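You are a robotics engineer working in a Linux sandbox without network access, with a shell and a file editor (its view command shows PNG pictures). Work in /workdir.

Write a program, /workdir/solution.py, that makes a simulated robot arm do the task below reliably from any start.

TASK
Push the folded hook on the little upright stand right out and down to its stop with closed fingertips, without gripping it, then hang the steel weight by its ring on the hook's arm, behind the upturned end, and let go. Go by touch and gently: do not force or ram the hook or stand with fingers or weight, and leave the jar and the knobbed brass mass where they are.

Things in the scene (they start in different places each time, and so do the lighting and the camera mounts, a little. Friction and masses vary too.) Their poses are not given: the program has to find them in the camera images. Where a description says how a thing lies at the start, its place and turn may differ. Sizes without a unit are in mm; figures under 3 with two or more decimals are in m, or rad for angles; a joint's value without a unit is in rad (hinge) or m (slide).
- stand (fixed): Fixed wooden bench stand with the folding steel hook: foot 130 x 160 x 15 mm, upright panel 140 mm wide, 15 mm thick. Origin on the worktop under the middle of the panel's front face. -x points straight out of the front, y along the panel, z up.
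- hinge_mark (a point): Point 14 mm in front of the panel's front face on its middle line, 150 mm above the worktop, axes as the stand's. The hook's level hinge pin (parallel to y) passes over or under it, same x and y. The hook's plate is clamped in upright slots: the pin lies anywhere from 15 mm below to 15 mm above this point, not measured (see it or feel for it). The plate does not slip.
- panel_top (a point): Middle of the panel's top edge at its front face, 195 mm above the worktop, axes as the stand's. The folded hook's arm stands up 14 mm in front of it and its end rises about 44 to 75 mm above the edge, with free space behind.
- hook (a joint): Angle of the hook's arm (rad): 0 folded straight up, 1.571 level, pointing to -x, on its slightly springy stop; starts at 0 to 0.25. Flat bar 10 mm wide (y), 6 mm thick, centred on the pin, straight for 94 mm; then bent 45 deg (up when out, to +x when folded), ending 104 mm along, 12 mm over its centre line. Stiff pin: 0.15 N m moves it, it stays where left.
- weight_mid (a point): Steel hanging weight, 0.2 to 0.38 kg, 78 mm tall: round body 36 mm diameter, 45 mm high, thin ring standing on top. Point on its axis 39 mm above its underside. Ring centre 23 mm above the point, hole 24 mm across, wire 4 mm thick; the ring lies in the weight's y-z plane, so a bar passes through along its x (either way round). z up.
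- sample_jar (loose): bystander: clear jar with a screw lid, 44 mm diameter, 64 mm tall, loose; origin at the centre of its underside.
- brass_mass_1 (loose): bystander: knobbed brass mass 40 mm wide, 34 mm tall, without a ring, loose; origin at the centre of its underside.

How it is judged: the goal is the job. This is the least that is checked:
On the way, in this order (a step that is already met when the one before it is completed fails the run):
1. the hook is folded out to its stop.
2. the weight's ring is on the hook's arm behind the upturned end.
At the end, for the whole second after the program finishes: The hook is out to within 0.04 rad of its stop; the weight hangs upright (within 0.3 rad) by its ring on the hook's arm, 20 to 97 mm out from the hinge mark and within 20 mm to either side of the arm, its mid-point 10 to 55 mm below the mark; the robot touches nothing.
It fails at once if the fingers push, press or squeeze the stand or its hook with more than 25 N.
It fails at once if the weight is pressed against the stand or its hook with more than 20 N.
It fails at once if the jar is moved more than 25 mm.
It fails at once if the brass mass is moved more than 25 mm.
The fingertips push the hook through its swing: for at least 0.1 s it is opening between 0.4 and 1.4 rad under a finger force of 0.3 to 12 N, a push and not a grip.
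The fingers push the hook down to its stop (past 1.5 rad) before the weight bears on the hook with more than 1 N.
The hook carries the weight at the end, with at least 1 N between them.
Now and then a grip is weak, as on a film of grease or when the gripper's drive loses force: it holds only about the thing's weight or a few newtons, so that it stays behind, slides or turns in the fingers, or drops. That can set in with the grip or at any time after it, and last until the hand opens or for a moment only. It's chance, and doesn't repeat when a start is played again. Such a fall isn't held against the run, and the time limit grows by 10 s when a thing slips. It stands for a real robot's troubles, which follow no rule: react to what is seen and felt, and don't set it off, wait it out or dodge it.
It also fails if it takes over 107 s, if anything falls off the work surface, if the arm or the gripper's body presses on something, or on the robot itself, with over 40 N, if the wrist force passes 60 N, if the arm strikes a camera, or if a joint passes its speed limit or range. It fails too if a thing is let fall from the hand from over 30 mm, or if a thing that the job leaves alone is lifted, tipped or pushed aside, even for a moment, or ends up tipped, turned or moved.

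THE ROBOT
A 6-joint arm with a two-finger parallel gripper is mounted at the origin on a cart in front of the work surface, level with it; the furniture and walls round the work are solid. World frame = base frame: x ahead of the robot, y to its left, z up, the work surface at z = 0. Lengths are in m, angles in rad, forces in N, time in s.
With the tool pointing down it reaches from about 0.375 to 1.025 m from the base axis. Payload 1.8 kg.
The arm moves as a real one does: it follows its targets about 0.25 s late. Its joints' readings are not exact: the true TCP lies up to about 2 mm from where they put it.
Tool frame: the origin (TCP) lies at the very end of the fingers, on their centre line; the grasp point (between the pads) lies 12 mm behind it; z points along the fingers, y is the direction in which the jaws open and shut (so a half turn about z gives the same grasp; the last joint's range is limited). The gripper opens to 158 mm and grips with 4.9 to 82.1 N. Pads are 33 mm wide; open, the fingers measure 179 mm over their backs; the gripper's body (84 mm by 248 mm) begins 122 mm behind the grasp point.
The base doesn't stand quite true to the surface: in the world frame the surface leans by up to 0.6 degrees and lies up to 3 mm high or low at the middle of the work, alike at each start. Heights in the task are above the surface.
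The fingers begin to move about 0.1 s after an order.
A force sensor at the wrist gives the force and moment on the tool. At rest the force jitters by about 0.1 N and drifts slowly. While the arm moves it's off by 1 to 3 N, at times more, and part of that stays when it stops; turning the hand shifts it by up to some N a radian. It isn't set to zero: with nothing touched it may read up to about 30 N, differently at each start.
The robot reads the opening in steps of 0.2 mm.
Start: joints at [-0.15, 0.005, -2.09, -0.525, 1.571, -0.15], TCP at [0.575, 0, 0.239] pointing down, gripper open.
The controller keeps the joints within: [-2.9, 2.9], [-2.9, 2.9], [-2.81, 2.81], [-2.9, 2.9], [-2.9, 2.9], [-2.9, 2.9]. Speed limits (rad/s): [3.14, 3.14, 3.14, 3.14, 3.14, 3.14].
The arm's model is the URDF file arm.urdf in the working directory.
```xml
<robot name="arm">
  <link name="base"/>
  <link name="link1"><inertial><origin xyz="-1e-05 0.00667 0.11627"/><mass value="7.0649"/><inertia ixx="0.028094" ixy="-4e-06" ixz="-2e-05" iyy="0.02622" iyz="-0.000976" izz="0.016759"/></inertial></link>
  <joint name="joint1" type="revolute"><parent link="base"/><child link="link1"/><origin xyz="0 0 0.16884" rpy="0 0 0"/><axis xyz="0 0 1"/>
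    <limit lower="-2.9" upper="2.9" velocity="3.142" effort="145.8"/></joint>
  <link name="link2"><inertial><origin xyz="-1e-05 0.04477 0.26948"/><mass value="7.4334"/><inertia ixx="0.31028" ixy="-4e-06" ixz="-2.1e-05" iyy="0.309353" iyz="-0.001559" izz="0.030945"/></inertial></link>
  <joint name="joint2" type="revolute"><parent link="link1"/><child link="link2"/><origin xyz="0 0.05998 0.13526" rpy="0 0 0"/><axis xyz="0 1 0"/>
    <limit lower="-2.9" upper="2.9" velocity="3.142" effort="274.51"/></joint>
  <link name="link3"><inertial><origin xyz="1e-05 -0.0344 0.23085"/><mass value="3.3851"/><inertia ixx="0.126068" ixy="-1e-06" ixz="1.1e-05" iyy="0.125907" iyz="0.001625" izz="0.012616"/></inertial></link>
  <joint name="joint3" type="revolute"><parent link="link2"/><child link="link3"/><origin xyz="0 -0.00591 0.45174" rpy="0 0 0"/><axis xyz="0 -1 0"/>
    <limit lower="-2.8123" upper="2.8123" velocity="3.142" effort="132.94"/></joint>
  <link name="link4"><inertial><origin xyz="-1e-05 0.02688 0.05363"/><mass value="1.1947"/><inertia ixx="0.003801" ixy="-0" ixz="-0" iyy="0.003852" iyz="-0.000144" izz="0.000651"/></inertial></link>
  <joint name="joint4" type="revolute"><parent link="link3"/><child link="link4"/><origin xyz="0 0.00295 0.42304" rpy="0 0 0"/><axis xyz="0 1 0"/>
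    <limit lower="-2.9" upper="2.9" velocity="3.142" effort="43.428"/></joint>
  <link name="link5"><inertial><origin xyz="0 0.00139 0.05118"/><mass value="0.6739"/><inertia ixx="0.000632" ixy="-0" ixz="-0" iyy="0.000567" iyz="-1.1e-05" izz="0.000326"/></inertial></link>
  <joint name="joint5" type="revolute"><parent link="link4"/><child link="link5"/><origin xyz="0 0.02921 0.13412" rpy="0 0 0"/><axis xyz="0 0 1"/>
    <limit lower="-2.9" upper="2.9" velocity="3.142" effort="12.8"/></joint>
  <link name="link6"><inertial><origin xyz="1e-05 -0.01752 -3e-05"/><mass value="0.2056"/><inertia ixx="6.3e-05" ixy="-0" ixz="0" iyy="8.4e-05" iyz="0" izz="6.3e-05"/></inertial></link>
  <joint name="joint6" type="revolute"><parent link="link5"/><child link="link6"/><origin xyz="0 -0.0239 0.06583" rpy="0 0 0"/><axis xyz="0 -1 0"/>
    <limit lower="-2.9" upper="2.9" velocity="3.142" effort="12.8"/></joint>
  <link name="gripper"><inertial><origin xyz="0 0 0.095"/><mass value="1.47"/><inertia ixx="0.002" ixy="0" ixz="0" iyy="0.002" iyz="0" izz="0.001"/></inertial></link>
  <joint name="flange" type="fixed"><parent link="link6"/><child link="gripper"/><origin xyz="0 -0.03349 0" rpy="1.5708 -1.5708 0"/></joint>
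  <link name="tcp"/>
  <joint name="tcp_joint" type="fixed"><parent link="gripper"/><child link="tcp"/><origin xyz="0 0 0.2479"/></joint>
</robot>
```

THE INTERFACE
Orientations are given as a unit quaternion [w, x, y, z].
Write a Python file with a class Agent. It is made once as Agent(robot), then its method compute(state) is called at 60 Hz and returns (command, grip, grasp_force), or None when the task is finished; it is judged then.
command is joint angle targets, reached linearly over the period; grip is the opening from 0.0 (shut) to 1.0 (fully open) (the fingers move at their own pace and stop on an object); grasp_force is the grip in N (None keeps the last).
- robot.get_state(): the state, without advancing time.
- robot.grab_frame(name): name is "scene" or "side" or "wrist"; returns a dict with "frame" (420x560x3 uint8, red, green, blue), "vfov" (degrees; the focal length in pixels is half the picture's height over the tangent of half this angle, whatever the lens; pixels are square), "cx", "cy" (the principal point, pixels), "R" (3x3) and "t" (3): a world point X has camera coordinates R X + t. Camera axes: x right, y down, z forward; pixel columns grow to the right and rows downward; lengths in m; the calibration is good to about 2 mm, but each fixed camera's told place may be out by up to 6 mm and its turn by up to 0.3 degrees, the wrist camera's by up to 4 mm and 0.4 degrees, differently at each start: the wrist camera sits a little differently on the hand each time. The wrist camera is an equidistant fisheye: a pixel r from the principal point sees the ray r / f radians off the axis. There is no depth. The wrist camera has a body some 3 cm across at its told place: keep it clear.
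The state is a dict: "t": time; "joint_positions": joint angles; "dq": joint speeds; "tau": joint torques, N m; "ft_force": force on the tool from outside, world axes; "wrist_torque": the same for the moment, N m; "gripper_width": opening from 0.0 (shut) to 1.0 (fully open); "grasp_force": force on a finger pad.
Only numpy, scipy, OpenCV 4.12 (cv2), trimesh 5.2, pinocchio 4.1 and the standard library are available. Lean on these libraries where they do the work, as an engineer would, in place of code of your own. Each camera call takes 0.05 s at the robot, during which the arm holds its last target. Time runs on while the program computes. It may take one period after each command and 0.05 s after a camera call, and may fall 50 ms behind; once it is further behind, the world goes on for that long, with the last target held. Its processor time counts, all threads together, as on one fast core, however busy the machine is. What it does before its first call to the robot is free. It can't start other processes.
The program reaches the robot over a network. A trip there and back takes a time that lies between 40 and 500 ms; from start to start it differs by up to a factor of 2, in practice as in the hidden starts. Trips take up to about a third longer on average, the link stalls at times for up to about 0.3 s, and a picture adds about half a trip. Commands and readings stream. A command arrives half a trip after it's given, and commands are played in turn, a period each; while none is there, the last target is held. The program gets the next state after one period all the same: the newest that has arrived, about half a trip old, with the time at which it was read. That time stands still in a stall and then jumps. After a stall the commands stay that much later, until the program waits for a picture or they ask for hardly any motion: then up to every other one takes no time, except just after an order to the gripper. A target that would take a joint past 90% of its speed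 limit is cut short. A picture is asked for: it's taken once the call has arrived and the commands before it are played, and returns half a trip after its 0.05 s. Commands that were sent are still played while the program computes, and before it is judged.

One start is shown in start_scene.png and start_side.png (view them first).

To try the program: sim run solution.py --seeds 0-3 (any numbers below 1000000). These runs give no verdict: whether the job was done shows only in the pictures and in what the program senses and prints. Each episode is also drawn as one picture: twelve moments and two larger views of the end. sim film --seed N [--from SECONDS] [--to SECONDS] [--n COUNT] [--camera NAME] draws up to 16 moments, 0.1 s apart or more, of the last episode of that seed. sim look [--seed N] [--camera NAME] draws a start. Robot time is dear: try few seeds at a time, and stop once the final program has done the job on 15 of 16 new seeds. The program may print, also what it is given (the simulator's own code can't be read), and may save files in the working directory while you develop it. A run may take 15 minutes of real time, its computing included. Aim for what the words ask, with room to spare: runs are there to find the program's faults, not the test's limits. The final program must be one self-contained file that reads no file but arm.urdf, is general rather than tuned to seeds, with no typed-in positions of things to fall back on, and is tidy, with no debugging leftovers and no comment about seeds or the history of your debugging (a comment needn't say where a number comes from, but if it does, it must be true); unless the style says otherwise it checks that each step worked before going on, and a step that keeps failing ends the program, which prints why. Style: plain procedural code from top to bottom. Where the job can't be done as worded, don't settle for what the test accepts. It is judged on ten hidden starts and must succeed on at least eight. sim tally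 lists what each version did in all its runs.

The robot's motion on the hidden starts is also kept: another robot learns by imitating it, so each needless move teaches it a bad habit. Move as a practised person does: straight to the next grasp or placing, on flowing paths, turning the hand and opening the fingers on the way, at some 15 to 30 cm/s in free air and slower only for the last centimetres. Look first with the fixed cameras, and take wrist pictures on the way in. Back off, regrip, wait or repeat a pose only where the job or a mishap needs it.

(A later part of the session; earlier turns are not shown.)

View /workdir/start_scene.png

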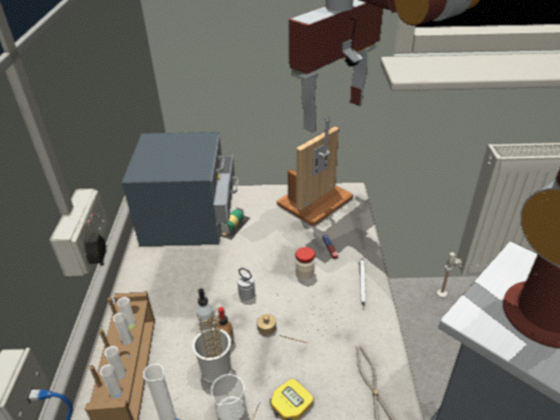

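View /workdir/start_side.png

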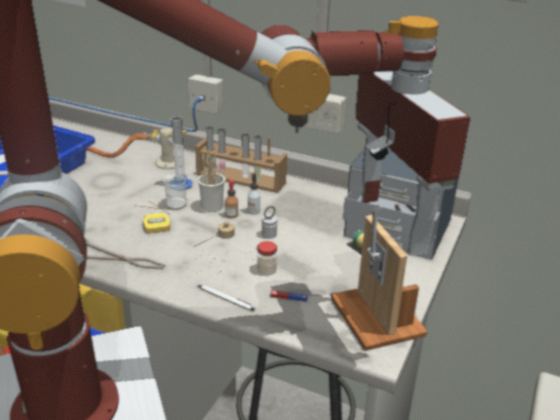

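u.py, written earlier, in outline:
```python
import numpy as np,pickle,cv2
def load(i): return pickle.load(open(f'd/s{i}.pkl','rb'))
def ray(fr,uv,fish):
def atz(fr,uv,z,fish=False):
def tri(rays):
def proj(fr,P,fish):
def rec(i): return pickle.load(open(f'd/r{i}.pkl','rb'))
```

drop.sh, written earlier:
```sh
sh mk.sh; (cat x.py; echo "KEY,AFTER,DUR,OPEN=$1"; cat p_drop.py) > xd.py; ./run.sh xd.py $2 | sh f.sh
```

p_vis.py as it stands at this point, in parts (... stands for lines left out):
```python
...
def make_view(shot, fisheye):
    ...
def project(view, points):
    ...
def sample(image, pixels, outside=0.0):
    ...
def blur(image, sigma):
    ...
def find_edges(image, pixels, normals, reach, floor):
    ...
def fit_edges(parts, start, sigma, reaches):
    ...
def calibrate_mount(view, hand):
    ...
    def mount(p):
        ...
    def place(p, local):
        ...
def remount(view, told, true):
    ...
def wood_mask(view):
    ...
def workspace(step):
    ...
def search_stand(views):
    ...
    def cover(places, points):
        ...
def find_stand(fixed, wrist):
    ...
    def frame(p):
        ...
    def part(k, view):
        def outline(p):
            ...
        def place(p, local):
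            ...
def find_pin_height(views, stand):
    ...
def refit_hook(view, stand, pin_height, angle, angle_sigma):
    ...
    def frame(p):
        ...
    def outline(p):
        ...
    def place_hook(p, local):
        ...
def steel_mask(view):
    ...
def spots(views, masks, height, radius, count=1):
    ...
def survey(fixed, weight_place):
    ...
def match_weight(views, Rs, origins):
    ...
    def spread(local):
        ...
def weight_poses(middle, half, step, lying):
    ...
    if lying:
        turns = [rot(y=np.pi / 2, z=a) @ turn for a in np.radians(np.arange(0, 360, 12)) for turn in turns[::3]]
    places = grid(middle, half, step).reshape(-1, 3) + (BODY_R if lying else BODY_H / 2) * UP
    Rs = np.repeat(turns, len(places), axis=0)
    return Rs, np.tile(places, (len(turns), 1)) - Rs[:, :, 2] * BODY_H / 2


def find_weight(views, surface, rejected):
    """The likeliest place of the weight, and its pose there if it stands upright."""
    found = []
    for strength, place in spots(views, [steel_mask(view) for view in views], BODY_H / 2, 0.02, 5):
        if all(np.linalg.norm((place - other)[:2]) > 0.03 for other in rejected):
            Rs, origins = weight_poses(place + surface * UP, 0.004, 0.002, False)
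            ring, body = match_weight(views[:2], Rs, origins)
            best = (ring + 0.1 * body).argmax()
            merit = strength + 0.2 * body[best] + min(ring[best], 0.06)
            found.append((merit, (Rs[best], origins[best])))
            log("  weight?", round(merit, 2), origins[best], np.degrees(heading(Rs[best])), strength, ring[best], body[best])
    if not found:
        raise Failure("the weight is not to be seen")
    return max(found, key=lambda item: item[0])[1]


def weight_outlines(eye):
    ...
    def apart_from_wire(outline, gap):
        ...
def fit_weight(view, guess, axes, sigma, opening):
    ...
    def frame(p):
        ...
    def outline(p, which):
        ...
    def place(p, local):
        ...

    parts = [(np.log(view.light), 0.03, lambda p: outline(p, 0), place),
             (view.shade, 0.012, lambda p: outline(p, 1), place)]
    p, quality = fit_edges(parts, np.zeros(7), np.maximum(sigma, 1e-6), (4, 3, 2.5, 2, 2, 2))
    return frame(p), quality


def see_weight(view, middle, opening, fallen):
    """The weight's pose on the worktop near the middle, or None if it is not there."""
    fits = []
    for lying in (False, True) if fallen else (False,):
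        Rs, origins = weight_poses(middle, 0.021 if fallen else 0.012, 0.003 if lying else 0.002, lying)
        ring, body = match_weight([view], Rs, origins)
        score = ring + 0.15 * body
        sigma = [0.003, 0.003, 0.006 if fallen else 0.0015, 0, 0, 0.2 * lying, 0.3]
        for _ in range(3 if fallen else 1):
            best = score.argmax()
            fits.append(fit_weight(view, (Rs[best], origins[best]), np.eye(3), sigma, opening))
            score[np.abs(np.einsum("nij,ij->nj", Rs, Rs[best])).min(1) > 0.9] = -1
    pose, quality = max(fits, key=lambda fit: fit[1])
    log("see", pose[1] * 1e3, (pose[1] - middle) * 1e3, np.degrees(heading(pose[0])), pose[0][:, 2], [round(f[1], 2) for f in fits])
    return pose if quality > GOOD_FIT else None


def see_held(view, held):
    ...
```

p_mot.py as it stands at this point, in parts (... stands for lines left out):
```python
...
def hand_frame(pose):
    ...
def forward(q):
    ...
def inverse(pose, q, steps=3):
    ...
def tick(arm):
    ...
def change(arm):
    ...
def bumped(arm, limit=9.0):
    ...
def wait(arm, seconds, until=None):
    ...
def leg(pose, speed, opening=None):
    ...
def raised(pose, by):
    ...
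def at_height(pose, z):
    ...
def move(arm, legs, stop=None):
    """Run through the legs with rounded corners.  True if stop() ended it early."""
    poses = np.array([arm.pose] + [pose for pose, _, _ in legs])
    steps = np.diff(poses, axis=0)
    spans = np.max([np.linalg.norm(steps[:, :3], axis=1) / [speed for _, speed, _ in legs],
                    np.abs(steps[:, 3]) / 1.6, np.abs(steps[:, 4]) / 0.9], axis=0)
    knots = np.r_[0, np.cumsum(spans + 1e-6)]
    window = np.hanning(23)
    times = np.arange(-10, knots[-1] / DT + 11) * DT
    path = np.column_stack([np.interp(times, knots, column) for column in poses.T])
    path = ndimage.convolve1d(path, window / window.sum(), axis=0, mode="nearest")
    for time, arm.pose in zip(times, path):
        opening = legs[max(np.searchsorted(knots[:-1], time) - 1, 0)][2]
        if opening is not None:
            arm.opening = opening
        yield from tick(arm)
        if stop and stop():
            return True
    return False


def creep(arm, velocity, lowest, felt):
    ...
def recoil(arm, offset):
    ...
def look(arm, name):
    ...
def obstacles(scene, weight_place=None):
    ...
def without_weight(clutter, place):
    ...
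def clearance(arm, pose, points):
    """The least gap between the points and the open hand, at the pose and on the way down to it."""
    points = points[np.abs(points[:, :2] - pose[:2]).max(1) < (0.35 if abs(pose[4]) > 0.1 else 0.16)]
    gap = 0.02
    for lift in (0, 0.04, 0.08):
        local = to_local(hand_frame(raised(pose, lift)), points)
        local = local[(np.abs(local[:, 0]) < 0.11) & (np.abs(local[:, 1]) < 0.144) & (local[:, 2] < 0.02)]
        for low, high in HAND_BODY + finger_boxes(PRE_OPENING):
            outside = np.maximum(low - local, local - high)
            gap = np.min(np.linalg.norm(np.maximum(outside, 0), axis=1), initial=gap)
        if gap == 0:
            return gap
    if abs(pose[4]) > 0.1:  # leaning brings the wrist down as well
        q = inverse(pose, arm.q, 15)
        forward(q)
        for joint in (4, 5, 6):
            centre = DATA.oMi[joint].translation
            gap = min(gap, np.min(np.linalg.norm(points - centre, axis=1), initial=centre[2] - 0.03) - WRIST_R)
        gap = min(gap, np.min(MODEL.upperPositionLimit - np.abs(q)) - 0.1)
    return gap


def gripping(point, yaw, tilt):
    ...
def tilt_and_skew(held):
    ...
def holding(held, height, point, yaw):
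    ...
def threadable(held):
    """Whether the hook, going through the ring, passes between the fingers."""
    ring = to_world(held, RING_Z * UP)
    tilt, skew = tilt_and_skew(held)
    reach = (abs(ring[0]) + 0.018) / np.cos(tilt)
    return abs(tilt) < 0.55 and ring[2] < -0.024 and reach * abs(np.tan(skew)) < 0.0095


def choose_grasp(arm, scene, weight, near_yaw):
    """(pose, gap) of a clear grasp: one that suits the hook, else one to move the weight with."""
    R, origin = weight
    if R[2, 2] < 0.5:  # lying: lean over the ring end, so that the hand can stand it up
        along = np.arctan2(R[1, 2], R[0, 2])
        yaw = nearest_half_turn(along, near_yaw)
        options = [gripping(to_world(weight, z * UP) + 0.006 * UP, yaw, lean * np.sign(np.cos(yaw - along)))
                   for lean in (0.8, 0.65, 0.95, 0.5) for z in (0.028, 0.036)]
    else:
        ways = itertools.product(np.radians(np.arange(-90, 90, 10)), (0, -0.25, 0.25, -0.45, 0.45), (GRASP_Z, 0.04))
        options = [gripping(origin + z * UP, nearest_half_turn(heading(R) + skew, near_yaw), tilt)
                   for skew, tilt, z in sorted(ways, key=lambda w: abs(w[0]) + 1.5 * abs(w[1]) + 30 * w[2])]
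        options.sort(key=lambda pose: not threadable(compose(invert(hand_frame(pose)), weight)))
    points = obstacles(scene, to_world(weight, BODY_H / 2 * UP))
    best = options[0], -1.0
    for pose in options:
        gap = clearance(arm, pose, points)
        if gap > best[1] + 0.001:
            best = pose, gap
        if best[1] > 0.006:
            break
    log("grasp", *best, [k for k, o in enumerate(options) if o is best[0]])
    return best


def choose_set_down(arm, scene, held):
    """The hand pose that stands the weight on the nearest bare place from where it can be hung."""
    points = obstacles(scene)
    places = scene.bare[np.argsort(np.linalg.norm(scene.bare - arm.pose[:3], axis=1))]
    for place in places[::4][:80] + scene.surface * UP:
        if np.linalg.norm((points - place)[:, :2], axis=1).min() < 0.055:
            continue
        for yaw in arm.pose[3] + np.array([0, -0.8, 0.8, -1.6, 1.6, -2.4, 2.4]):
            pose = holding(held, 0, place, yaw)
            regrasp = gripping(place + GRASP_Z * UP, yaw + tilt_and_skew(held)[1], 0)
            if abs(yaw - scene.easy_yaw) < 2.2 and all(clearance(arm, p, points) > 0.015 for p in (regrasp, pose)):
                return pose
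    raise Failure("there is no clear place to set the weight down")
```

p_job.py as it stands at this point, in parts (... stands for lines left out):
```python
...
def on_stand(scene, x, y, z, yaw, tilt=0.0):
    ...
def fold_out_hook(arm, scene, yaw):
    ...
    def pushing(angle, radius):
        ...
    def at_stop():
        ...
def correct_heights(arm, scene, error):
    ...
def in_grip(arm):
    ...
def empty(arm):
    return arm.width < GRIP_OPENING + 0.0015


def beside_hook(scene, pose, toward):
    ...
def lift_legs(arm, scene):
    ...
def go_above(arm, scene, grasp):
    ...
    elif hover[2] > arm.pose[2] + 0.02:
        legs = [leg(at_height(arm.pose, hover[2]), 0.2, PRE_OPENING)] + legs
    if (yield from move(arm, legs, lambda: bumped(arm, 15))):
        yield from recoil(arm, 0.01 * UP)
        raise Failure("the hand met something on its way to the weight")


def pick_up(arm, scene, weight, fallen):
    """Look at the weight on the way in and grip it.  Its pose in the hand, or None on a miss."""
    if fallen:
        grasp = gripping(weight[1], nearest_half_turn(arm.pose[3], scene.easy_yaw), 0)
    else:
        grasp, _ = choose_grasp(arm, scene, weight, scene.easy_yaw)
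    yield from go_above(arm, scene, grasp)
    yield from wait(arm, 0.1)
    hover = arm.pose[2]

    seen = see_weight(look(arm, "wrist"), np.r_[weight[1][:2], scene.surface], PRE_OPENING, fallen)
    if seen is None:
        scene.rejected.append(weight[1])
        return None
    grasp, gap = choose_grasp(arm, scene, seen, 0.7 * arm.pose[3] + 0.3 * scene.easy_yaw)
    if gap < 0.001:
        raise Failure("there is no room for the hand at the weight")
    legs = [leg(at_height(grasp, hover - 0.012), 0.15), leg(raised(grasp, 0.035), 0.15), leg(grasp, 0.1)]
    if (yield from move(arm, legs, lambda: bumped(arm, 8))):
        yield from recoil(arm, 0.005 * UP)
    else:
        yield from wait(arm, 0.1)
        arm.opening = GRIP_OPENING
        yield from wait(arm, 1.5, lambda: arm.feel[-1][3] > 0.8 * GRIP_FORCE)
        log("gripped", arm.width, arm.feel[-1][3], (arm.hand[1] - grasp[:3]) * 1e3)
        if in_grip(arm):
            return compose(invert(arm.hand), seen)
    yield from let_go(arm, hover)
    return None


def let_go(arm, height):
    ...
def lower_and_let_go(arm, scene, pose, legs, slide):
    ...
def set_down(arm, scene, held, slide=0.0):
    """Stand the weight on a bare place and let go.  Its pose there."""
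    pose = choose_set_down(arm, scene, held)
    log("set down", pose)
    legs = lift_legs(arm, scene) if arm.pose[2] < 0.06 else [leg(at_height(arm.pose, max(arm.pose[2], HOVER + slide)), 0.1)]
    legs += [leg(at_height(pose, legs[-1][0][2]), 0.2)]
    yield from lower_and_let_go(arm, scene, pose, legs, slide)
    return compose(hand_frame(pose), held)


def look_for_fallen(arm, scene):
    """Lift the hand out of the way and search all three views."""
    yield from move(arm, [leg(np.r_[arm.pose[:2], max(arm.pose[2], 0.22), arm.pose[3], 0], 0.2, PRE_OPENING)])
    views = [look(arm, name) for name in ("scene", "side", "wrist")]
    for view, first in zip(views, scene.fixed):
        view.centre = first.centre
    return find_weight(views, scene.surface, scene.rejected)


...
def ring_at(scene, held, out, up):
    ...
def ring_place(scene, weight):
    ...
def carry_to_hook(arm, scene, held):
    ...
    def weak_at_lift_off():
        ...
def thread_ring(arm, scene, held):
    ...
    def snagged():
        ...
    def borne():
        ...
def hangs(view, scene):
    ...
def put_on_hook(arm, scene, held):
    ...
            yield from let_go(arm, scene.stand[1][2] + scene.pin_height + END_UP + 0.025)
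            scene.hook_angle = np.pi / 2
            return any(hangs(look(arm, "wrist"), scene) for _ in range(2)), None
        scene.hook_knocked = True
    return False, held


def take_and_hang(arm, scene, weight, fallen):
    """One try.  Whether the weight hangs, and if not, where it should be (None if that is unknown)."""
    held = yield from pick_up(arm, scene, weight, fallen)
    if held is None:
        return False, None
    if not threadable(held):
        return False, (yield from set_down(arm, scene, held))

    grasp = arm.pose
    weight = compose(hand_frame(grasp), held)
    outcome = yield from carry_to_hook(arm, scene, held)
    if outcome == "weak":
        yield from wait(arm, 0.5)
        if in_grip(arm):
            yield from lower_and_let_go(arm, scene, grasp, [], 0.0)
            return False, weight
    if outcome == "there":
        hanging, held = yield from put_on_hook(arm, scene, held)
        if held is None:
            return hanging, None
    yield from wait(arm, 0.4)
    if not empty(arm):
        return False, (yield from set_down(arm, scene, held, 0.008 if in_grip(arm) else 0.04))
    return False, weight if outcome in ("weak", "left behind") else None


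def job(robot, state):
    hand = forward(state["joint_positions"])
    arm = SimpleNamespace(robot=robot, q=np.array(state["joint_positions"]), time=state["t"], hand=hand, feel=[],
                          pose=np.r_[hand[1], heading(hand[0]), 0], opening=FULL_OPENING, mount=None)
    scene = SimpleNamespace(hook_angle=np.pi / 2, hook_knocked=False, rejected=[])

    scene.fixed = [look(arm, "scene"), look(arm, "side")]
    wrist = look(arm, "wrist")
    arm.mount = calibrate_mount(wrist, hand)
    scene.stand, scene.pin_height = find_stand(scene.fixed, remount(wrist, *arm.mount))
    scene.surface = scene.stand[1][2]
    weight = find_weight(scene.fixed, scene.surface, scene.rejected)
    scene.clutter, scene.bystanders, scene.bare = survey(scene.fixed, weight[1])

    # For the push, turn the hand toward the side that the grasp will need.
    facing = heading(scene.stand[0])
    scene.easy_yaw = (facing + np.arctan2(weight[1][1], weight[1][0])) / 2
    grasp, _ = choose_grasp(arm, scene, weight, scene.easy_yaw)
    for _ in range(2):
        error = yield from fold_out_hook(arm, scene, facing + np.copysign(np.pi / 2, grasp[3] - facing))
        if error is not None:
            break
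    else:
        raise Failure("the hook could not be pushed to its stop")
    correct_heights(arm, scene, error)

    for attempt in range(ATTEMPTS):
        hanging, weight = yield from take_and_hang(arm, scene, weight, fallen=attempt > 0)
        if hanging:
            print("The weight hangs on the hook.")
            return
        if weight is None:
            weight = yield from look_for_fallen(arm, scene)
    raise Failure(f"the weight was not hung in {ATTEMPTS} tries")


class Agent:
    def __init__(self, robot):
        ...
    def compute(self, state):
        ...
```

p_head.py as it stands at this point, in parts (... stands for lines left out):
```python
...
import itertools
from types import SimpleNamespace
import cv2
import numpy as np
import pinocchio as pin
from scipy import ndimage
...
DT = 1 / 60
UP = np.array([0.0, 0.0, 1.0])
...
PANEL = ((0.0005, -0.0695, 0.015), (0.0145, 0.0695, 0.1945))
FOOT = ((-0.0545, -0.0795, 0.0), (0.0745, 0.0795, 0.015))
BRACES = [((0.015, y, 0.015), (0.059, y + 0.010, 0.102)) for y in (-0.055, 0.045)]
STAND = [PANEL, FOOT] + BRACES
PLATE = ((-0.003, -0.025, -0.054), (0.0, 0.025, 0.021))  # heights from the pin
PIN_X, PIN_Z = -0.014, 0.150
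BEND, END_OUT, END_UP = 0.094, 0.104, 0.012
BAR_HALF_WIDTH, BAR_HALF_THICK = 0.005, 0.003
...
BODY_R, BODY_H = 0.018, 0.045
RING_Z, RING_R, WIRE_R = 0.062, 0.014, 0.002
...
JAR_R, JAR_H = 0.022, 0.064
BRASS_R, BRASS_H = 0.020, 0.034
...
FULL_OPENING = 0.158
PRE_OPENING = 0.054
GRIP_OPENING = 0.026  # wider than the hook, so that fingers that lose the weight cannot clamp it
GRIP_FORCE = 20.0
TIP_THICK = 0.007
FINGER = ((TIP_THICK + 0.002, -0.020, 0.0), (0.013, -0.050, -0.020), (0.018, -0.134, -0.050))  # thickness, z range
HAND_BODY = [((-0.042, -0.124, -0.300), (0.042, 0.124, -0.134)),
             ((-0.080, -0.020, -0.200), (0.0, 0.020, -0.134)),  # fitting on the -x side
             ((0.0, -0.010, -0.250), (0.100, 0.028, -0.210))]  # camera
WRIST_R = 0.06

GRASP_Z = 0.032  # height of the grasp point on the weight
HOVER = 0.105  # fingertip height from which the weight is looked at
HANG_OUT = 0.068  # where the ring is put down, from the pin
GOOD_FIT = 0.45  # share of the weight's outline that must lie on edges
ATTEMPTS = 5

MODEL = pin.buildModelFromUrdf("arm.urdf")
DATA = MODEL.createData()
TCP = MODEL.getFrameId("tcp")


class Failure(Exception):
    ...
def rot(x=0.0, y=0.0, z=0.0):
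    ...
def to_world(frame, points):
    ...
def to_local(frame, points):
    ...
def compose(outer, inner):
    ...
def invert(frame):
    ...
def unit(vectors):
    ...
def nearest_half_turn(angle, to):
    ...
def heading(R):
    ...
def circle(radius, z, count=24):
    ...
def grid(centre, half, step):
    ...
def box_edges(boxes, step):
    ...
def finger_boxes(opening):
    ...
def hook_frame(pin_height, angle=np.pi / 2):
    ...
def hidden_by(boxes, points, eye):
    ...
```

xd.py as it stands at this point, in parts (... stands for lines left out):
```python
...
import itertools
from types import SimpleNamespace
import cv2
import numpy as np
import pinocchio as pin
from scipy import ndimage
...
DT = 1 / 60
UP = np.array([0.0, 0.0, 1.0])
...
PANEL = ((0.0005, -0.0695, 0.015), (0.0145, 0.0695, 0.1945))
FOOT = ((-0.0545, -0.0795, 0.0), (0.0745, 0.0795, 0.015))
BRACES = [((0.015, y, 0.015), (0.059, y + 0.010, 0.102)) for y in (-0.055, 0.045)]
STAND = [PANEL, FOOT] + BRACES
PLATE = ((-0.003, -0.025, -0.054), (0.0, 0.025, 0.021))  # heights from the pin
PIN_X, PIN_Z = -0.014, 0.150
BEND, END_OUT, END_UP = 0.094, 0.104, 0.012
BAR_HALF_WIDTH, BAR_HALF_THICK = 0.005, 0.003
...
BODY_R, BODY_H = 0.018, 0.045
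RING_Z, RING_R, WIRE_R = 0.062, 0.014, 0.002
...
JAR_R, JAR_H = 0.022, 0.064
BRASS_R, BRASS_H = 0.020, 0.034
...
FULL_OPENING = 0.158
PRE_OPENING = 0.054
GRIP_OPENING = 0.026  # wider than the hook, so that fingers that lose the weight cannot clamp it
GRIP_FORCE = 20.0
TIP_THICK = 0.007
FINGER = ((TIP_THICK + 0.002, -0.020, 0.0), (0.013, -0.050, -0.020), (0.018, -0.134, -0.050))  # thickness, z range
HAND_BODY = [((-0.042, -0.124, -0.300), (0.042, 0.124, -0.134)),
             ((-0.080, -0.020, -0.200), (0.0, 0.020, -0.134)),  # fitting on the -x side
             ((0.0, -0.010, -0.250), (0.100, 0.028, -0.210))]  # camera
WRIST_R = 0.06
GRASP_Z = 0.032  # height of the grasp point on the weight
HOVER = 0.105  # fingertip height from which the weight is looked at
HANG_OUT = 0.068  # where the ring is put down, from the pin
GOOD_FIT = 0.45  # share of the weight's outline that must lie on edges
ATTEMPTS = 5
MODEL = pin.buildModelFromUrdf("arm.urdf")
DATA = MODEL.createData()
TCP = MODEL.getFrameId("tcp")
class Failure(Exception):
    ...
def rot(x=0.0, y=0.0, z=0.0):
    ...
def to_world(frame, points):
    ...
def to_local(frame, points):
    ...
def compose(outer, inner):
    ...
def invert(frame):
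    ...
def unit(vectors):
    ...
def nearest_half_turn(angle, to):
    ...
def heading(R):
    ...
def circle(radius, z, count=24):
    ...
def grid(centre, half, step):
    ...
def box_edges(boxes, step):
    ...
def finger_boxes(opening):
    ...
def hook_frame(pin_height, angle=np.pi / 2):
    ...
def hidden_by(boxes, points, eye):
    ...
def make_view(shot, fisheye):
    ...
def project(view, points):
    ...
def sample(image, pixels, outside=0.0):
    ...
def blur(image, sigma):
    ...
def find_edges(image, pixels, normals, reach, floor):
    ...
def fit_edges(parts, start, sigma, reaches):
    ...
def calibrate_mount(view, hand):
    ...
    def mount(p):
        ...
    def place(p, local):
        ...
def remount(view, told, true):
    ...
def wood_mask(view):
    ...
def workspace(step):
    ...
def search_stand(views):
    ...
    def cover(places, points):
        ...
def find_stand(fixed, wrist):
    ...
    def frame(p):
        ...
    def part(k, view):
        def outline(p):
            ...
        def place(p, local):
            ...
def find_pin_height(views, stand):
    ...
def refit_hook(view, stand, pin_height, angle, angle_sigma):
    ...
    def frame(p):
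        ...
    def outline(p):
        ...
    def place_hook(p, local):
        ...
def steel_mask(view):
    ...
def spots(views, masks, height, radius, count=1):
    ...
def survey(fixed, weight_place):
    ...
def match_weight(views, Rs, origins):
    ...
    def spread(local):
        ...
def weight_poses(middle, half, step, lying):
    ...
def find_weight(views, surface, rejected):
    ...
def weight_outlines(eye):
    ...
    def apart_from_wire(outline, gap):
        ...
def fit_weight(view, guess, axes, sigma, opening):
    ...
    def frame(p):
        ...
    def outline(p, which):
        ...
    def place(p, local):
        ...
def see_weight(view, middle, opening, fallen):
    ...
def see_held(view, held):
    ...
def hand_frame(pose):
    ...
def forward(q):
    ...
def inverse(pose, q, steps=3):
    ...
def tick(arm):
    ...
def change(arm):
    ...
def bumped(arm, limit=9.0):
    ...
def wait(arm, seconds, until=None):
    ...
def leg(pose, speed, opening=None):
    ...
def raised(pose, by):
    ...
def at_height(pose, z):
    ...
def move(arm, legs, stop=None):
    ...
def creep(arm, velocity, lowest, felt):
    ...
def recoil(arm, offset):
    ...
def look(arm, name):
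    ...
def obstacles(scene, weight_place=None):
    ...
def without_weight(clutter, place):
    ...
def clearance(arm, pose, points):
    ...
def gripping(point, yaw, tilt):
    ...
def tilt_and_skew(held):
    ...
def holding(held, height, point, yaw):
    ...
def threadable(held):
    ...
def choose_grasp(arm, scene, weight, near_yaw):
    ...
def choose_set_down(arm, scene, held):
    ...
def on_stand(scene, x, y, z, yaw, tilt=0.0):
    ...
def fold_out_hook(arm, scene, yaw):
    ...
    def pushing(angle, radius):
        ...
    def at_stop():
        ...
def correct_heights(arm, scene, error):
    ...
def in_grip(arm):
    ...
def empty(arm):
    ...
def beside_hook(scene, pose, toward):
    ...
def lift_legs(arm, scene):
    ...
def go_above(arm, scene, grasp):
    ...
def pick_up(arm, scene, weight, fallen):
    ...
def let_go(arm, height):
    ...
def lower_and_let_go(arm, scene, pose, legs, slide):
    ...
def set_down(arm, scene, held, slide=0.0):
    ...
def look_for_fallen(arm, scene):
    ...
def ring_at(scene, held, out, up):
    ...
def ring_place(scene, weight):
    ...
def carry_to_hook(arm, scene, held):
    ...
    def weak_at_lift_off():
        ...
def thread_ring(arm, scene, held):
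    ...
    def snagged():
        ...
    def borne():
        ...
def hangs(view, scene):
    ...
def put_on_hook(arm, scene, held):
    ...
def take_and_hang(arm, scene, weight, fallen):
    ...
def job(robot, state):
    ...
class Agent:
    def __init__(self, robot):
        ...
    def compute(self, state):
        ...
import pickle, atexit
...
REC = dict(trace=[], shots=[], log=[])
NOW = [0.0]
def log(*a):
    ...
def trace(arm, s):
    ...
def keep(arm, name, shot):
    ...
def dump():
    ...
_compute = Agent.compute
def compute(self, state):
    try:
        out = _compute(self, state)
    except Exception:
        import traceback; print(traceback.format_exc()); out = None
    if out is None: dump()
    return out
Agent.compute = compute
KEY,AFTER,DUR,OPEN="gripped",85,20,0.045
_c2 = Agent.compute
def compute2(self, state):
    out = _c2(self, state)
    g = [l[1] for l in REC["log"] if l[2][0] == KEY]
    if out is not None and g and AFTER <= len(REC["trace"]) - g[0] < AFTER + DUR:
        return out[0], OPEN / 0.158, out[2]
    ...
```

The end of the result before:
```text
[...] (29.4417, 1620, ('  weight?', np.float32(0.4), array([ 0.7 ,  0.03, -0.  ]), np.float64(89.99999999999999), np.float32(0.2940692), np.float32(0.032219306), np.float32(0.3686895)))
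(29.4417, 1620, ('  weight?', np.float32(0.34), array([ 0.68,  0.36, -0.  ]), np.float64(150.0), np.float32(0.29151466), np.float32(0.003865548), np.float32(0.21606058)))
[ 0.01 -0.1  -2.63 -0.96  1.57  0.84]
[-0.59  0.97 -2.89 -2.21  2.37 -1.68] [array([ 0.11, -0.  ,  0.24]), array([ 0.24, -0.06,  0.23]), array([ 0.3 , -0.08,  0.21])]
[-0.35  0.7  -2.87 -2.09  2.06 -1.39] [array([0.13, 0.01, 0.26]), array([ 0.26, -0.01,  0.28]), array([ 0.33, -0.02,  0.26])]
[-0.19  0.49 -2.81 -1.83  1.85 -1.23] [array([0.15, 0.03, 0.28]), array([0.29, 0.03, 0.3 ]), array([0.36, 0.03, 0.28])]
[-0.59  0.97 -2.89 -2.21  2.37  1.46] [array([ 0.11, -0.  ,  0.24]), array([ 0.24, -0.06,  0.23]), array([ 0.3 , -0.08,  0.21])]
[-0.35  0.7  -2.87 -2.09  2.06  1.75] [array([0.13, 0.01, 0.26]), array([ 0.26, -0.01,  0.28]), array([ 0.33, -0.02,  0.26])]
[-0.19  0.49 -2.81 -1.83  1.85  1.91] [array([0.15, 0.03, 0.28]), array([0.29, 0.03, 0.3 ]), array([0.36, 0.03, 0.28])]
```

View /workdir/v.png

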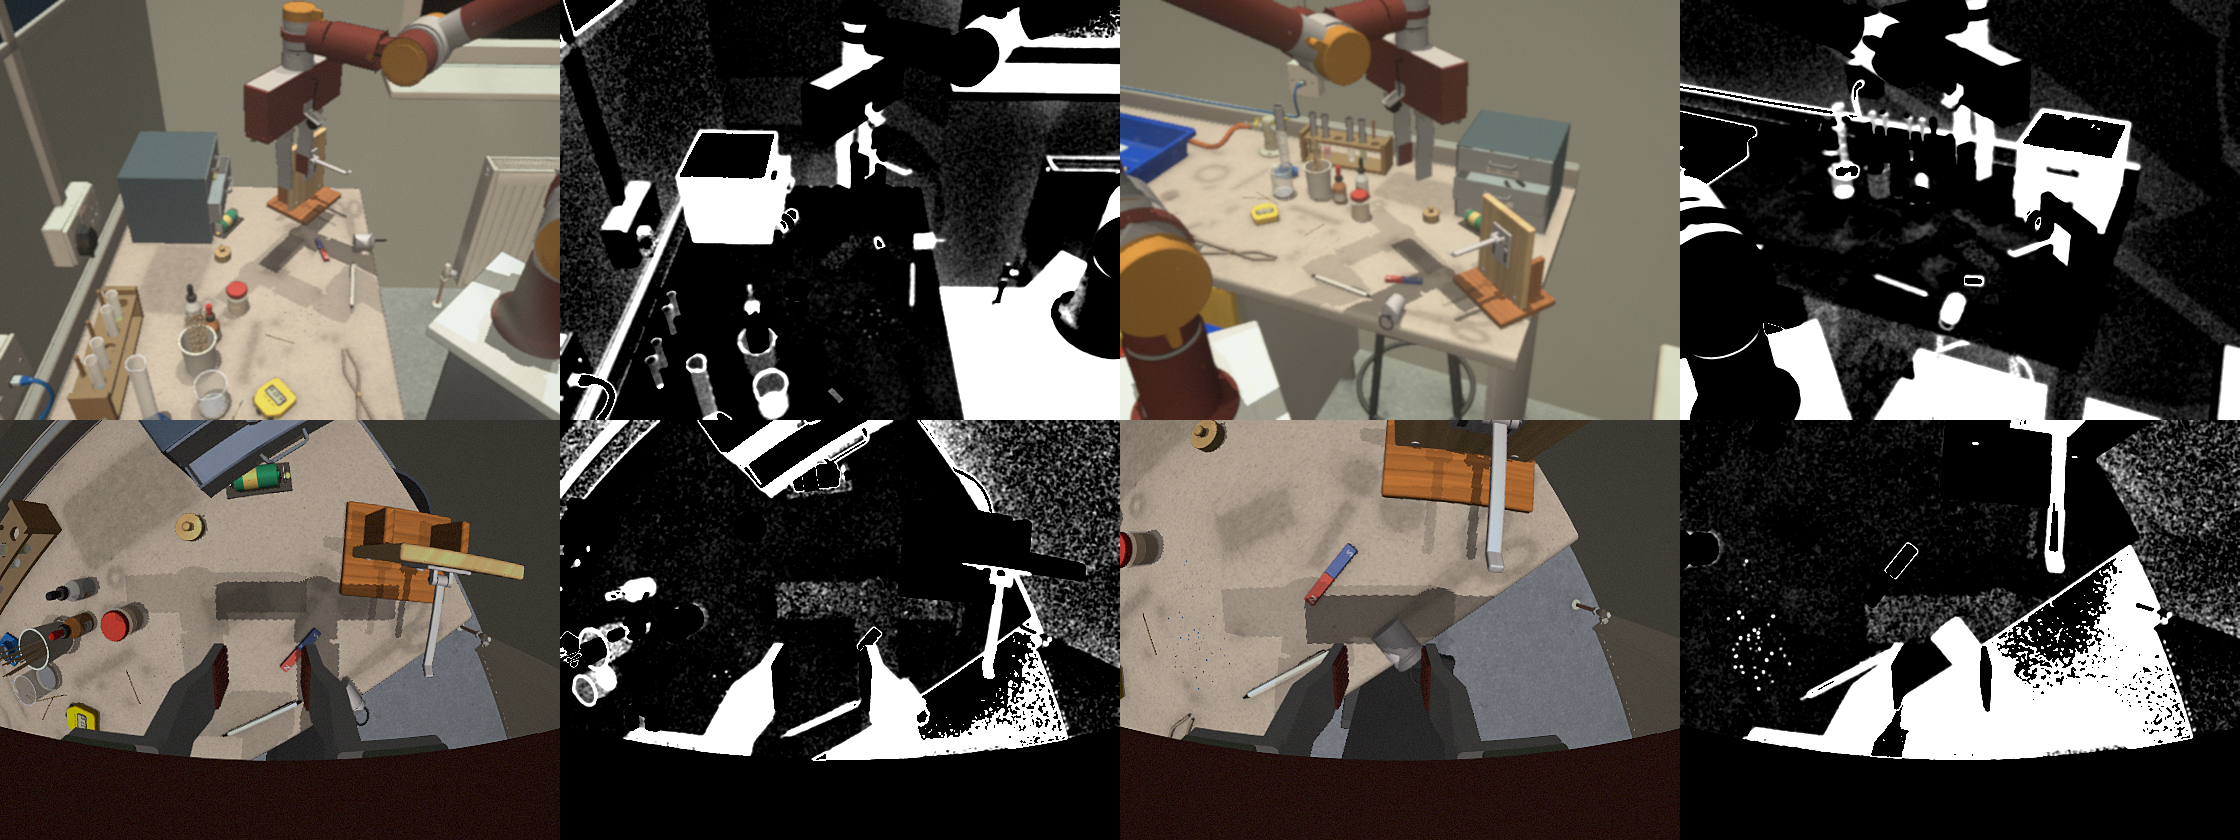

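```bash
cd /workdir; python3 - <<'E'
def sub(f,pairs):
    s=open(f).read()
    for a,b in pairs:
        assert s.count(a)==1,(f,a,s.count(a)); s=s.replace(a,b)
    open(f,'w').write(s)
sub('p_vis.py',[
('''def find_weight(views, surface, rejected):
    """The likeliest place of the weight, and its pose there if it stands upright."""''','''def find_weight(views, surface, rejected, lost_at=None):
    """The likeliest place of the weight, with the pose it has there if it stands upright."""'''),
('''        if all(np.linalg.norm((place - other)[:2]) > 0.03 for other in rejected):''','''        near = lost_at is None or np.linalg.norm((place - lost_at)[:2]) < 0.3
        if near and all(np.linalg.norm((place - other)[:2]) > 0.03 for other in rejected):'''),
("BODY_H / 2, 0.02, 5)","BODY_H / 2, 0.02, 6)"),
('''def see_weight(view, middle, opening, fallen):
    """The weight's pose on the worktop near the middle, or None if it is not there."""''','''def see_weight(view, others, middle, fallen):
    """The weight's pose near the middle from a wrist view, helped by other views; None if not there."""'''),
("ring, body = match_weight([view], Rs, origins)\n        score = ring","ring, body = match_weight([view] + others, Rs, origins)\n        score = ring"),
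("np.eye(3), sigma, opening))","np.eye(3), sigma, PRE_OPENING))"),
("0.021 if fallen else 0.012, 0.003 if lying","0.015 if fallen else 0.012, 0.003 if lying"),
])
sub('p_mot.py',[
("np.abs(steps[:, 4]) / 0.9]","np.abs(steps[:, 4]) / 0.7]"),
('''def choose_grasp(arm, scene, weight, near_yaw):''','''def lying_grasp(weight, near_yaw, lean, height=0.028):
    """A grasp on the lying weight that leans over its ring end, so that the hand can stand it up."""
    along = np.arctan2(weight[0][1, 2], weight[0][0, 2])
    yaw = nearest_half_turn(along, near_yaw)
    return gripping(to_world(weight, height * UP) + 0.006 * UP, yaw, lean * np.sign(np.cos(yaw - along)))


def choose_grasp(arm, scene, weight, near_yaw):'''),
('''    if R[2, 2] < 0.5:  # lying: lean over the ring end, so that the hand can stand it up
        along = np.arctan2(R[1, 2], R[0, 2])
        yaw = nearest_half_turn(along, near_yaw)
        options = [gripping(to_world(weight, z * UP) + 0.006 * UP, yaw, lean * np.sign(np.cos(yaw - along)))
                   for lean in (0.8, 0.65, 0.95, 0.5) for z in (0.028, 0.036)]
''','''    if R[2, 2] < 0.5:
        options = [lying_grasp(weight, near_yaw, lean, height)
                   for lean in (0.8, 0.6, 0.95, 0, 0.3, -0.3, -0.6) for height in (0.028, 0.036)]
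'''),
('''    """The hand pose that stands the weight on the nearest bare place from where it can be hung."""
''','''    """The hand pose that puts the weight on the nearest bare place from where it can be taken better.

    It is stood up if the hand can lean far enough for that, and else laid down in a new direction.
    """
    tilt, skew = tilt_and_skew(held)
'''),
('''            pose = holding(held, 0, place, yaw)
            regrasp = gripping(place + GRASP_Z * UP, yaw + tilt_and_skew(held)[1], 0)
''','''            if abs(tilt) < 1.05:
                pose, regrasp = holding(held, 0, place, yaw), gripping(place + GRASP_Z * UP, yaw + skew, 0)
            else:
                pose = np.r_[place[:2], arm.pose[2], yaw, arm.pose[4]]
                regrasp = lying_grasp(compose(hand_frame(pose), held), scene.easy_yaw, 0.8)
'''),
("np.abs(q)) - 0.1)","np.abs(q)) - 0.05)"),
])
sub('p_job.py',[
("    return arm.width < GRIP_OPENING + 0.0015","    return arm.width < GRIP_OPENING + 0.0015 or np.max(arm.feel[-6:], axis=0)[3] < 0.5"),
('''def pick_up(arm, scene, weight, fallen):''','''def pick_up(arm, scene, weight, fallen, search_views):'''),
('''    if fallen:
        grasp = gripping(weight[1], nearest_half_turn(arm.pose[3], scene.easy_yaw), 0)
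''','''    if search_views:  # it may lie any way round: look from beside it, so that no finger hides the ring
        yaw = nearest_half_turn(np.arctan2(weight[1][1], weight[1][0]) + np.pi / 2, arm.pose[3])
        grasp = gripping(weight[1] - rot(z=yaw) @ [0.045, 0, 0], yaw, 0)
'''),
('''look(arm, "wrist"), np.r_[weight[1][:2], scene.surface], PRE_OPENING, fallen)
    if seen is None:
        scene.rejected.append(weight[1])
        return None''','''look(arm, "wrist"), search_views, np.r_[weight[1][:2], scene.surface], fallen)
    if seen is None:
        if search_views or not fallen:
            scene.rejected.append(weight[1])
        return None'''),
('''    legs = [leg(at_height(grasp, hover - 0.012), 0.15), leg(raised''','''    if search_views:
        yield from go_above(arm, scene, grasp)
        hover = arm.pose[2]
    legs = [leg(at_height(grasp, hover - 0.012), 0.15), leg(raised'''),
('''    """Lift the hand out of the way and search all three views."""''','''    """Lift the hand out of the way and search all three views.  The weight's place and the fixed views."""'''),
("    return find_weight(views, scene.surface, scene.rejected)\n","    return find_weight(views, scene.surface, scene.rejected, arm.pose[:3]), views[:2]\n"),
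("def take_and_hang(arm, scene, weight, fallen):","def take_and_hang(arm, scene, weight, fallen, search_views):"),
("pick_up(arm, scene, weight, fallen)\n","pick_up(arm, scene, weight, fallen, search_views)\n"),
('''        hanging, weight = yield from take_and_hang(arm, scene, weight, fallen=attempt > 0)''','''        search_views = []
        if weight is None:
            weight, search_views = yield from look_for_fallen(arm, scene)
        hanging, weight = yield from take_and_hang(arm, scene, weight, attempt > 0, search_views)'''),
('''        if weight is None:
            weight = yield from look_for_fallen(arm, scene)
    raise''','''    raise'''),
("    legs += [leg(at_height(pose, legs[-1][0][2]), 0.2)]","    legs += [leg(at_height(pose, legs[-1][0][2]), 0.15)]"),
])
sub('p_head.py',[("ATTEMPTS = 5","ATTEMPTS = 6")])
E
sh drop.sh '"gripped",85,20,0.045' 6,8,12
```

```text
seed 6: ran (19.56 s, 0.89 s of it while the program computed)
  peaks : {'wrist_N': 6.79, 'joint_speed': 0.52}
    0.00 grasp [0.48  0.302 0.019 0.698 0.   ] 0.02 [0]
    7.70 stop True -2.107 [1.229 0.243 1.051 0.454]
    7.74 grasp [0.48  0.302 0.019 0.698 0.   ] 0.02 [0]
    9.42 see [478.138 302.181  -3.801] [-1.862  0.181 -0.974] 32.356 [0. 0. 1.] [(0.95)]
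    9.42 grasp [0.478 0.302 0.016 0.565 0.   ] 0.02 [0]
    11.45 gripped 0.035 20.131 [ 0.58  -0.034  1.626]
    13.35 trouble 0.038 0.0 [ -0.521  -1.773   0.667 -19.985] [0.441 0.179 0.127] [ 0.434  0.078  0.133 -0.029 -0.001]
    17.05 see [407.369 115.661  16.709] [ 9.369 25.661 19.537] -29.075 [-0.486 -0.874 -0.   ] [(0.52), (0.24), (0.25), (1.0), (0.46), (0.98)]
    17.05 grasp [ 0.394  0.091  0.011 -2.078  0.   ] 0.0 [6]
    Stopped: there is no room for the hand at the weight
seed 8: ran (35.56 s, 0.87 s of it while the program computed)
  peaks : {'wrist_N': 12.53, 'joint_speed': 0.48}
    0.00 grasp [0.378 0.3   0.017 0.873 0.   ] 0.02 [0]
    6.62 stop True 0.951 [0.424 0.567 1.328 0.673]
    6.65 grasp [0.378 0.3   0.017 0.873 0.   ] 0.02 [0]
    8.54 see [377.61  296.925  -2.179] [-0.39  -3.075 -0.297] 53.907 [ 0. -0.  1.] [(0.96)]
    8.54 grasp [0.378 0.297 0.018 0.941 0.   ] 0.02 [0]
    10.54 gripped 0.035 20.069 [-0.33   1.357  1.138]
    10.75 trouble 0.035 11.054 [-0.249  0.728  2.382 15.55 ] [0.378 0.298 0.019] [0.378 0.297 0.021 0.941 0.   ]
    12.76 landed 5.471
    13.94 grasp [0.378 0.296 0.017 0.938 0.   ] 0.02 [0]
    14.42 see [379.55  296.998  -3.208] [ 1.638  1.424 -1.325] 42.849 [-0. -0.  1.] [(0.93), (0.35), (0.31), (0.36), (0.18), (0.22)]
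    14.42 grasp [0.38  0.297 0.017 0.748 0.   ] 0.02 [0]
    16.57 gripped 0.035 20.086 [0.879 0.178 1.671]
    16.77 trouble 0.035 13.809 [ 0.562  0.791  2.505 16.908] [0.381 0.297 0.018] [0.38  0.297 0.021 0.748 0.   ]
    21.88 landed -11.941
    23.13 grasp [0.379 0.297 0.015 0.748 0.   ] 0.02 [0]
    23.59 see [378.634 296.138  -3.022] [-0.029 -0.655 -1.139] 31.861 [ 0. -0.  1.] [(0.98), (0.32), (0.37), (0.34), (0.31), (0.37)]
    23.59 grasp [0.379 0.296 0.017 0.556 0.   ] 0.02 [0]
    25.79 gripped 0.035 20.198 [0.999 1.179 1.985]
    28.30 held [0.087 0.629 1.543] [ 0.075 -0.165  0.3  ] 0.930
    28.30 held [0.636 0.58  2.823] [0.087 0.13  0.27 ] 0.946
    28.30 hook [ 1.115 -0.424 -0.057 -4.841] 1.570 0.754
    32.60 thread True -1.209 [-0.72   0.557  2.297  0.001] [-0.08 -0.    0.09]
    33.82 hangs 0.919 [ 0.005 -0.012  1.   ] 0.005
    33.82 ring at [-66.379   0.202  -8.5  ]
    The weight hangs on the hook.
seed 12: ran (51.78 s, 3.04 s of it while the program computed)
  peaks : {'wrist_N': 18.61, 'joint_speed': 0.57}
    0.00 grasp [ 0.378  0.228  0.017 -0.349  0.   ] 0.02 [0]
    6.70 stop True 1.720 [ 0.691 -0.802  1.458  0.68 ]
    6.75 grasp [ 0.378  0.228  0.017 -0.349  0.   ] 0.02 [0]
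    8.24 see [376.504 229.39   -2.425] [-1.496  1.39  -0.842] 160.791 [ 0. -0.  1.] [(0.98)]
    8.24 grasp [ 0.377  0.229  0.018 -0.335  0.   ] 0.02 [0]
    10.29 gripped 0.035 20.026 [0.867 0.02  1.21 ]
    12.00 held [ 0.41   0.813 -0.352] [-0.03   0.116  1.647] 0.150
    12.00 held [ 2.04  -0.267 -3.593] [ 0.139 -5.605 -2.964] 0.175
    16.17 see [397.48  138.194  19.31 ] [23.48  20.194 20.894] -45.676 [-0.715 -0.699 -0.   ] [(0.28), (0.23), (0.3), (0.93), (0.93), (0.92)]
    16.17 grasp [ 0.377  0.119  0.013 -2.368  0.   ] 0.014 [6]
    19.77 gripped 0.035 18.992 [1.035 0.371 0.999]
    19.77 set down [0.326 0.296 0.013 0.032 0.   ]
    24.27 landed 1.931
    25.50 grasp [0.318 0.295 0.016 0.031 0.8  ] 0.017 [0]
    27.11 see [292.423 302.789  16.18 ] [-6.6    8.081 17.764] 77.274 [ 0.975 -0.22   0.   ] [(0.14), (0.14), (0.19), (0.27), (0.34), (0.29)]
    32.30 see [479.54  492.786  -5.562] [ -6.46  -11.214  -3.978] 19.081 [0. 0. 1.] [(0.34), (0.56), (0.56), (0.16), (0.18), (0.18)]
    32.30 grasp [ 0.48   0.493  0.014 -0.016  0.   ] 0.006 [4]
    36.04 gripped 0.030 19.957 [ 1.854 -4.642  0.478]
    40.55 see [496.234 494.654  14.376] [12.234 -1.346 15.96 ] -74.481 [-0.964 -0.268 -0.   ] [(0.3), (0.29), (0.22), (0.26), (0.36), (0.12)]
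    44.83 see [301.611 298.295  20.21 ] [-28.389  -1.705  21.794] 91.774 [ 1.     0.031 -0.   ] [(0.38), (0.5), (0.42), (0.92), (0.92), (0.93)]
    44.83 grasp [0.321 0.299 0.018 0.031 0.8  ] 0.015 [0]
    48.82 gripped 0.035 19.311 [ 0.331 -0.26   1.466]
    48.82 set down [ 0.318  0.295  0.018 -0.769 -0.771]
    48.90 landed 1.151
    Stopped: the weight was not hung in 6 tries
seed 6 drawn, picture: /workdir/pics/film_41_6.png
seed 8 drawn, picture: /workdir/pics/film_41_8.png
seed 12 drawn, picture: /workdir/pics/film_41_12.png
3 run
```

```bash
cd /workdir; python3 -c "
from u import *
np.set_printoptions(precision=1,suppress=True,linewidth=220)
for i in (8,12,2,9,13,14,15,10,11,3,4,5):
  r=rec(i);T=np.array(r['trace'])
  for k in [l[1] for l in r['log'] if l[2][0]=='gripped'][:3]:
    print(i,T[k-2:k+56:2,13], 'min',T[k:k+80,13].min().round(1))
r=rec(8);T=np.array(r['trace'])
k=[l[1] for l in r['log'] if l[2][0]=='gripped'][1]
for row in T[k-3:k+160:5]: print(round(row[0],2), row[[3,6,7,8,12]]*1e3,row[9:12]-T[k-20,9:12],row[13].round(2))
"
```

```text
8 [ 0.1 20.  20.  20.  20.  20.  20.   7.7  7.   5.8  5.5  5.4  5.4  5.4  5.4  5.4  5.4  5.4  5.4  5.4  5.4  5.4  5.4  5.4  5.4  5.4  5.4  5.4  5.4] min 5.4
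8 [ 2.3 20.  20.  20.  20.  20.  20.  13.8 10.7 10.2  9.9  9.8  9.8  9.8  9.8  9.8  9.8  9.8  9.8  9.8  9.8  9.8  9.7  9.8  9.8  9.8  9.8  9.8  9.8] min 9.7
8 [ 4.8 20.2 20.  20.  20.  20.  20.  20.  20.  20.  20.  20.  20.  20.  20.  20.  20.  20.  20.  20.  20.  20.  20.  20.  20.  20.  20.  20.  20. ] min 20.0
12 [ 4.1 20.  20.  20.  20.  20.  20.  20.  20.  20.  20.  20.  20.  20.  20.  20.  20.  20.  20.  20.  20.  20.  20.  20.  20.  20.  20.  20.  20. ] min 20.0
12 [ 2.2 20.  20.  20.  20.  20.  20.  20.  20.  20.  20.  20.  20.  20.  20.  20.  20.  20.  20.  20.  20.  20.  20.  20.  20.  20.  20.  20.  20. ] min 20.0
12 [ 6.1 19.9 19.9 20.  19.9 19.9 19.9 20.  19.9 19.9 19.9 19.9 19.9 19.9 19.9 19.9  0.   0.   0.   0.   0.   0.   0.   0.   0.   0.   0.   0.   0. ] min 0.0
2 [ 0. 20. 20. 20. 20. 20. 20. 20. 20. 20. 20. 20. 20. 20. 20. 20. 20. 20. 20. 20. 20. 20. 20. 20. 20. 20. 20. 20. 20.] min 20.0
9 [ 0.2 20.  20.  20.  20.  20.  20.  20.  20.  20.  20.  20.  20.  20.  20.  20.  20.  20.  20.  20.  20.  20.  20.  20.  20.  20.  20.  20.  20. ] min 20.0
13 [ 0. 20. 20. 20. 20. 20. 20. 20. 20. 20. 20. 20. 20. 20. 20. 20. 20. 20. 20. 20. 20. 20. 20. 20. 20. 20. 20. 20. 20.] min 20.0
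14 [ 0. 20. 20. 20. 20. 20. 20. 20. 20. 20. 20. 20. 20. 20. 20. 20. 20. 20. 20. 20. 20. 20. 20. 20. 20. 20. 20. 20. 20.] min 20.0
15 [ 0.3 20.  20.  20.  20.  20.  20.  20.  20.  20.  20.  20.  20.  20.  20.  20.  20.  20.  20.  20.  20.  20.  20.  20.  20.  20.  20.  20.  20. ] min 20.0
10 [ 0.5 20.  20.  20.  20.  20.  20.  20.  20.  20.  20.  20.  20.  20.  20.  20.  20.  20.  20.  20.  20.  20.  20.  20.  20.  20.  20.  20.  20. ] min 20.0
11 [ 0. 20. 20. 20. 20. 20. 20. 20. 20. 20. 20. 20. 20. 20. 20. 20. 20. 20. 20. 20. 20. 20. 20. 20. 20. 20. 20. 20. 20.] min 20.0
3 [ 0. 20. 20. 20. 20. 20. 20. 20. 20. 20. 20. 20. 20. 20. 20. 20. 20. 20. 20. 20. 20. 20. 20. 20. 20. 20. 20. 20. 20.] min 20.0
4 [ 4.2 20.  20.  20.  20.  20.  20.  20.  20.  20.  20.  20.  20.  20.  20.  20.  20.  20.  20.  20.  20.  20.  20.  20.  20.  20.  20.  20.  20. ] min 20.0
5 [ 0. 20. 20. 20. 20. 20. 20. 20. 20. 20. 20. 20. 20. 20. 20. 20. 20. 20. 20. 20. 20. 20. 20. 20. 20. 20. 20. 20. 20.] min 20.0
16.54 [ 16.8 380.6 296.8  18.7  41.8] [-0.   0.5  0. ] 0.0
16.62 [ 16.8 380.8 297.2  18.5  35.4] [-0.7  0.9  2.4] 20.0
16.72 [ 17.5 381.3 297.4  18.5  35.4] [-1.2 -0.1  6.3] 20.01
16.77 [ 20.6 381.2 297.4  18.2  35.6] [0.4 1.4 1.8] 13.81
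16.84 [ 20.6 380.6 296.7  17.4  35.6] [ 0.  -0.1  0.8] 9.99
16.97 [ 20.6 380.1 296.5  17.   35.6] [0.3 0.3 0.9] 9.77
17.02 [ 20.6 380.  296.5  17.   35.6] [ 0.2 -0.   0.6] 9.77
17.12 [ 20.6 380.  296.5  17.   35.6] [0.4 0.4 0.6] 9.77
17.21 [ 20.6 379.6 296.3  17.4  35.6] [-0.6 -0.1 -0.7] 9.77
17.29 [ 20.6 379.5 296.4  18.3  35.4] [-0.1  0.3 -0.2] 9.67
17.38 [ 20.8 379.3 296.3  19.   35.4] [ 0.   0.4 -0.9] 9.77
17.45 [ 23.  379.3 296.3  19.5  35.4] [-0.2  0.4 -0.8] 9.77
17.54 [ 29.1 379.3 296.3  19.9  35.4] [-0.3  0.5 -0.9] 9.77
17.6 [ 35.9 379.3 296.3  20.   35.4] [-0.4  0.4 -0.9] 9.77
17.6 [ 37.7 379.3 296.3  20.   35.4] [-0.4  0.4 -0.9] 9.77
17.77 [ 34.8 379.  296.   20.8  35.4] [-0.1  0.8 -1.2] 9.77
17.88 [ 30.6 378.9 295.9  23.8  35.4] [-0.1  0.3 -0.6] 9.77
17.95 [ 26.6 378.8 295.9  25.4  35.4] [ 0.6  0.3 -0.7] 9.77
18.05 [ 23.4 377.6 295.1  28.3  35.4] [ 0.2  0.5 -1.4] 9.77
18.12 [ 22.  378.1 295.6  32.1  35.4] [-0.3 -0.1 -0.4] 9.77
18.21 [ 21.8 379.3 296.7  34.9  35.4] [0.  0.3 0.1] 9.77
18.29 [ 21.3 379.5 296.9  34.8  35.4] [0.4 0.4 0.6] 9.77
18.38 [ 20.9 379.6 297.   33.1  35.4] [0.7 0.5 1.7] 9.77
18.46 [ 20.4 379.7 297.1  29.7  35.4] [-0.3 -0.4  1. ] 9.75
18.55 [ 19.8 380.1 297.6  26.4  35.4] [0.1 0.5 1.2] 9.77
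18.62 [ 19.4 380.1 297.7  24.4  35.4] [-0.2  0.4  0.8] 9.77
18.72 [ 18.8 380.4 298.   23.1  35.4] [-0.5  0.6  0.8] 9.77
18.77 [ 18.5 380.5 298.1  22.7  35.4] [-0.6  0.7  0.8] 9.77
18.88 [ 17.9 380.8 298.2  21.9  35.4] [-0.9  1.   1.1] 9.77
18.96 [ 17.4 381.  298.3  21.4  35.4] [-0.5  1.1  1.2] 9.77
19.05 [ 16.9 380.6 298.   20.6  35.4] [-0.4  0.8  1. ] 9.77
19.13 [ 16.4 380.2 297.6  19.8  35.4] [-0.2  0.3  1.2] 9.77
19.21 [ 15.9 380.  297.4  19.2  35.4] [-0.3  0.5  1.1] 9.77
```

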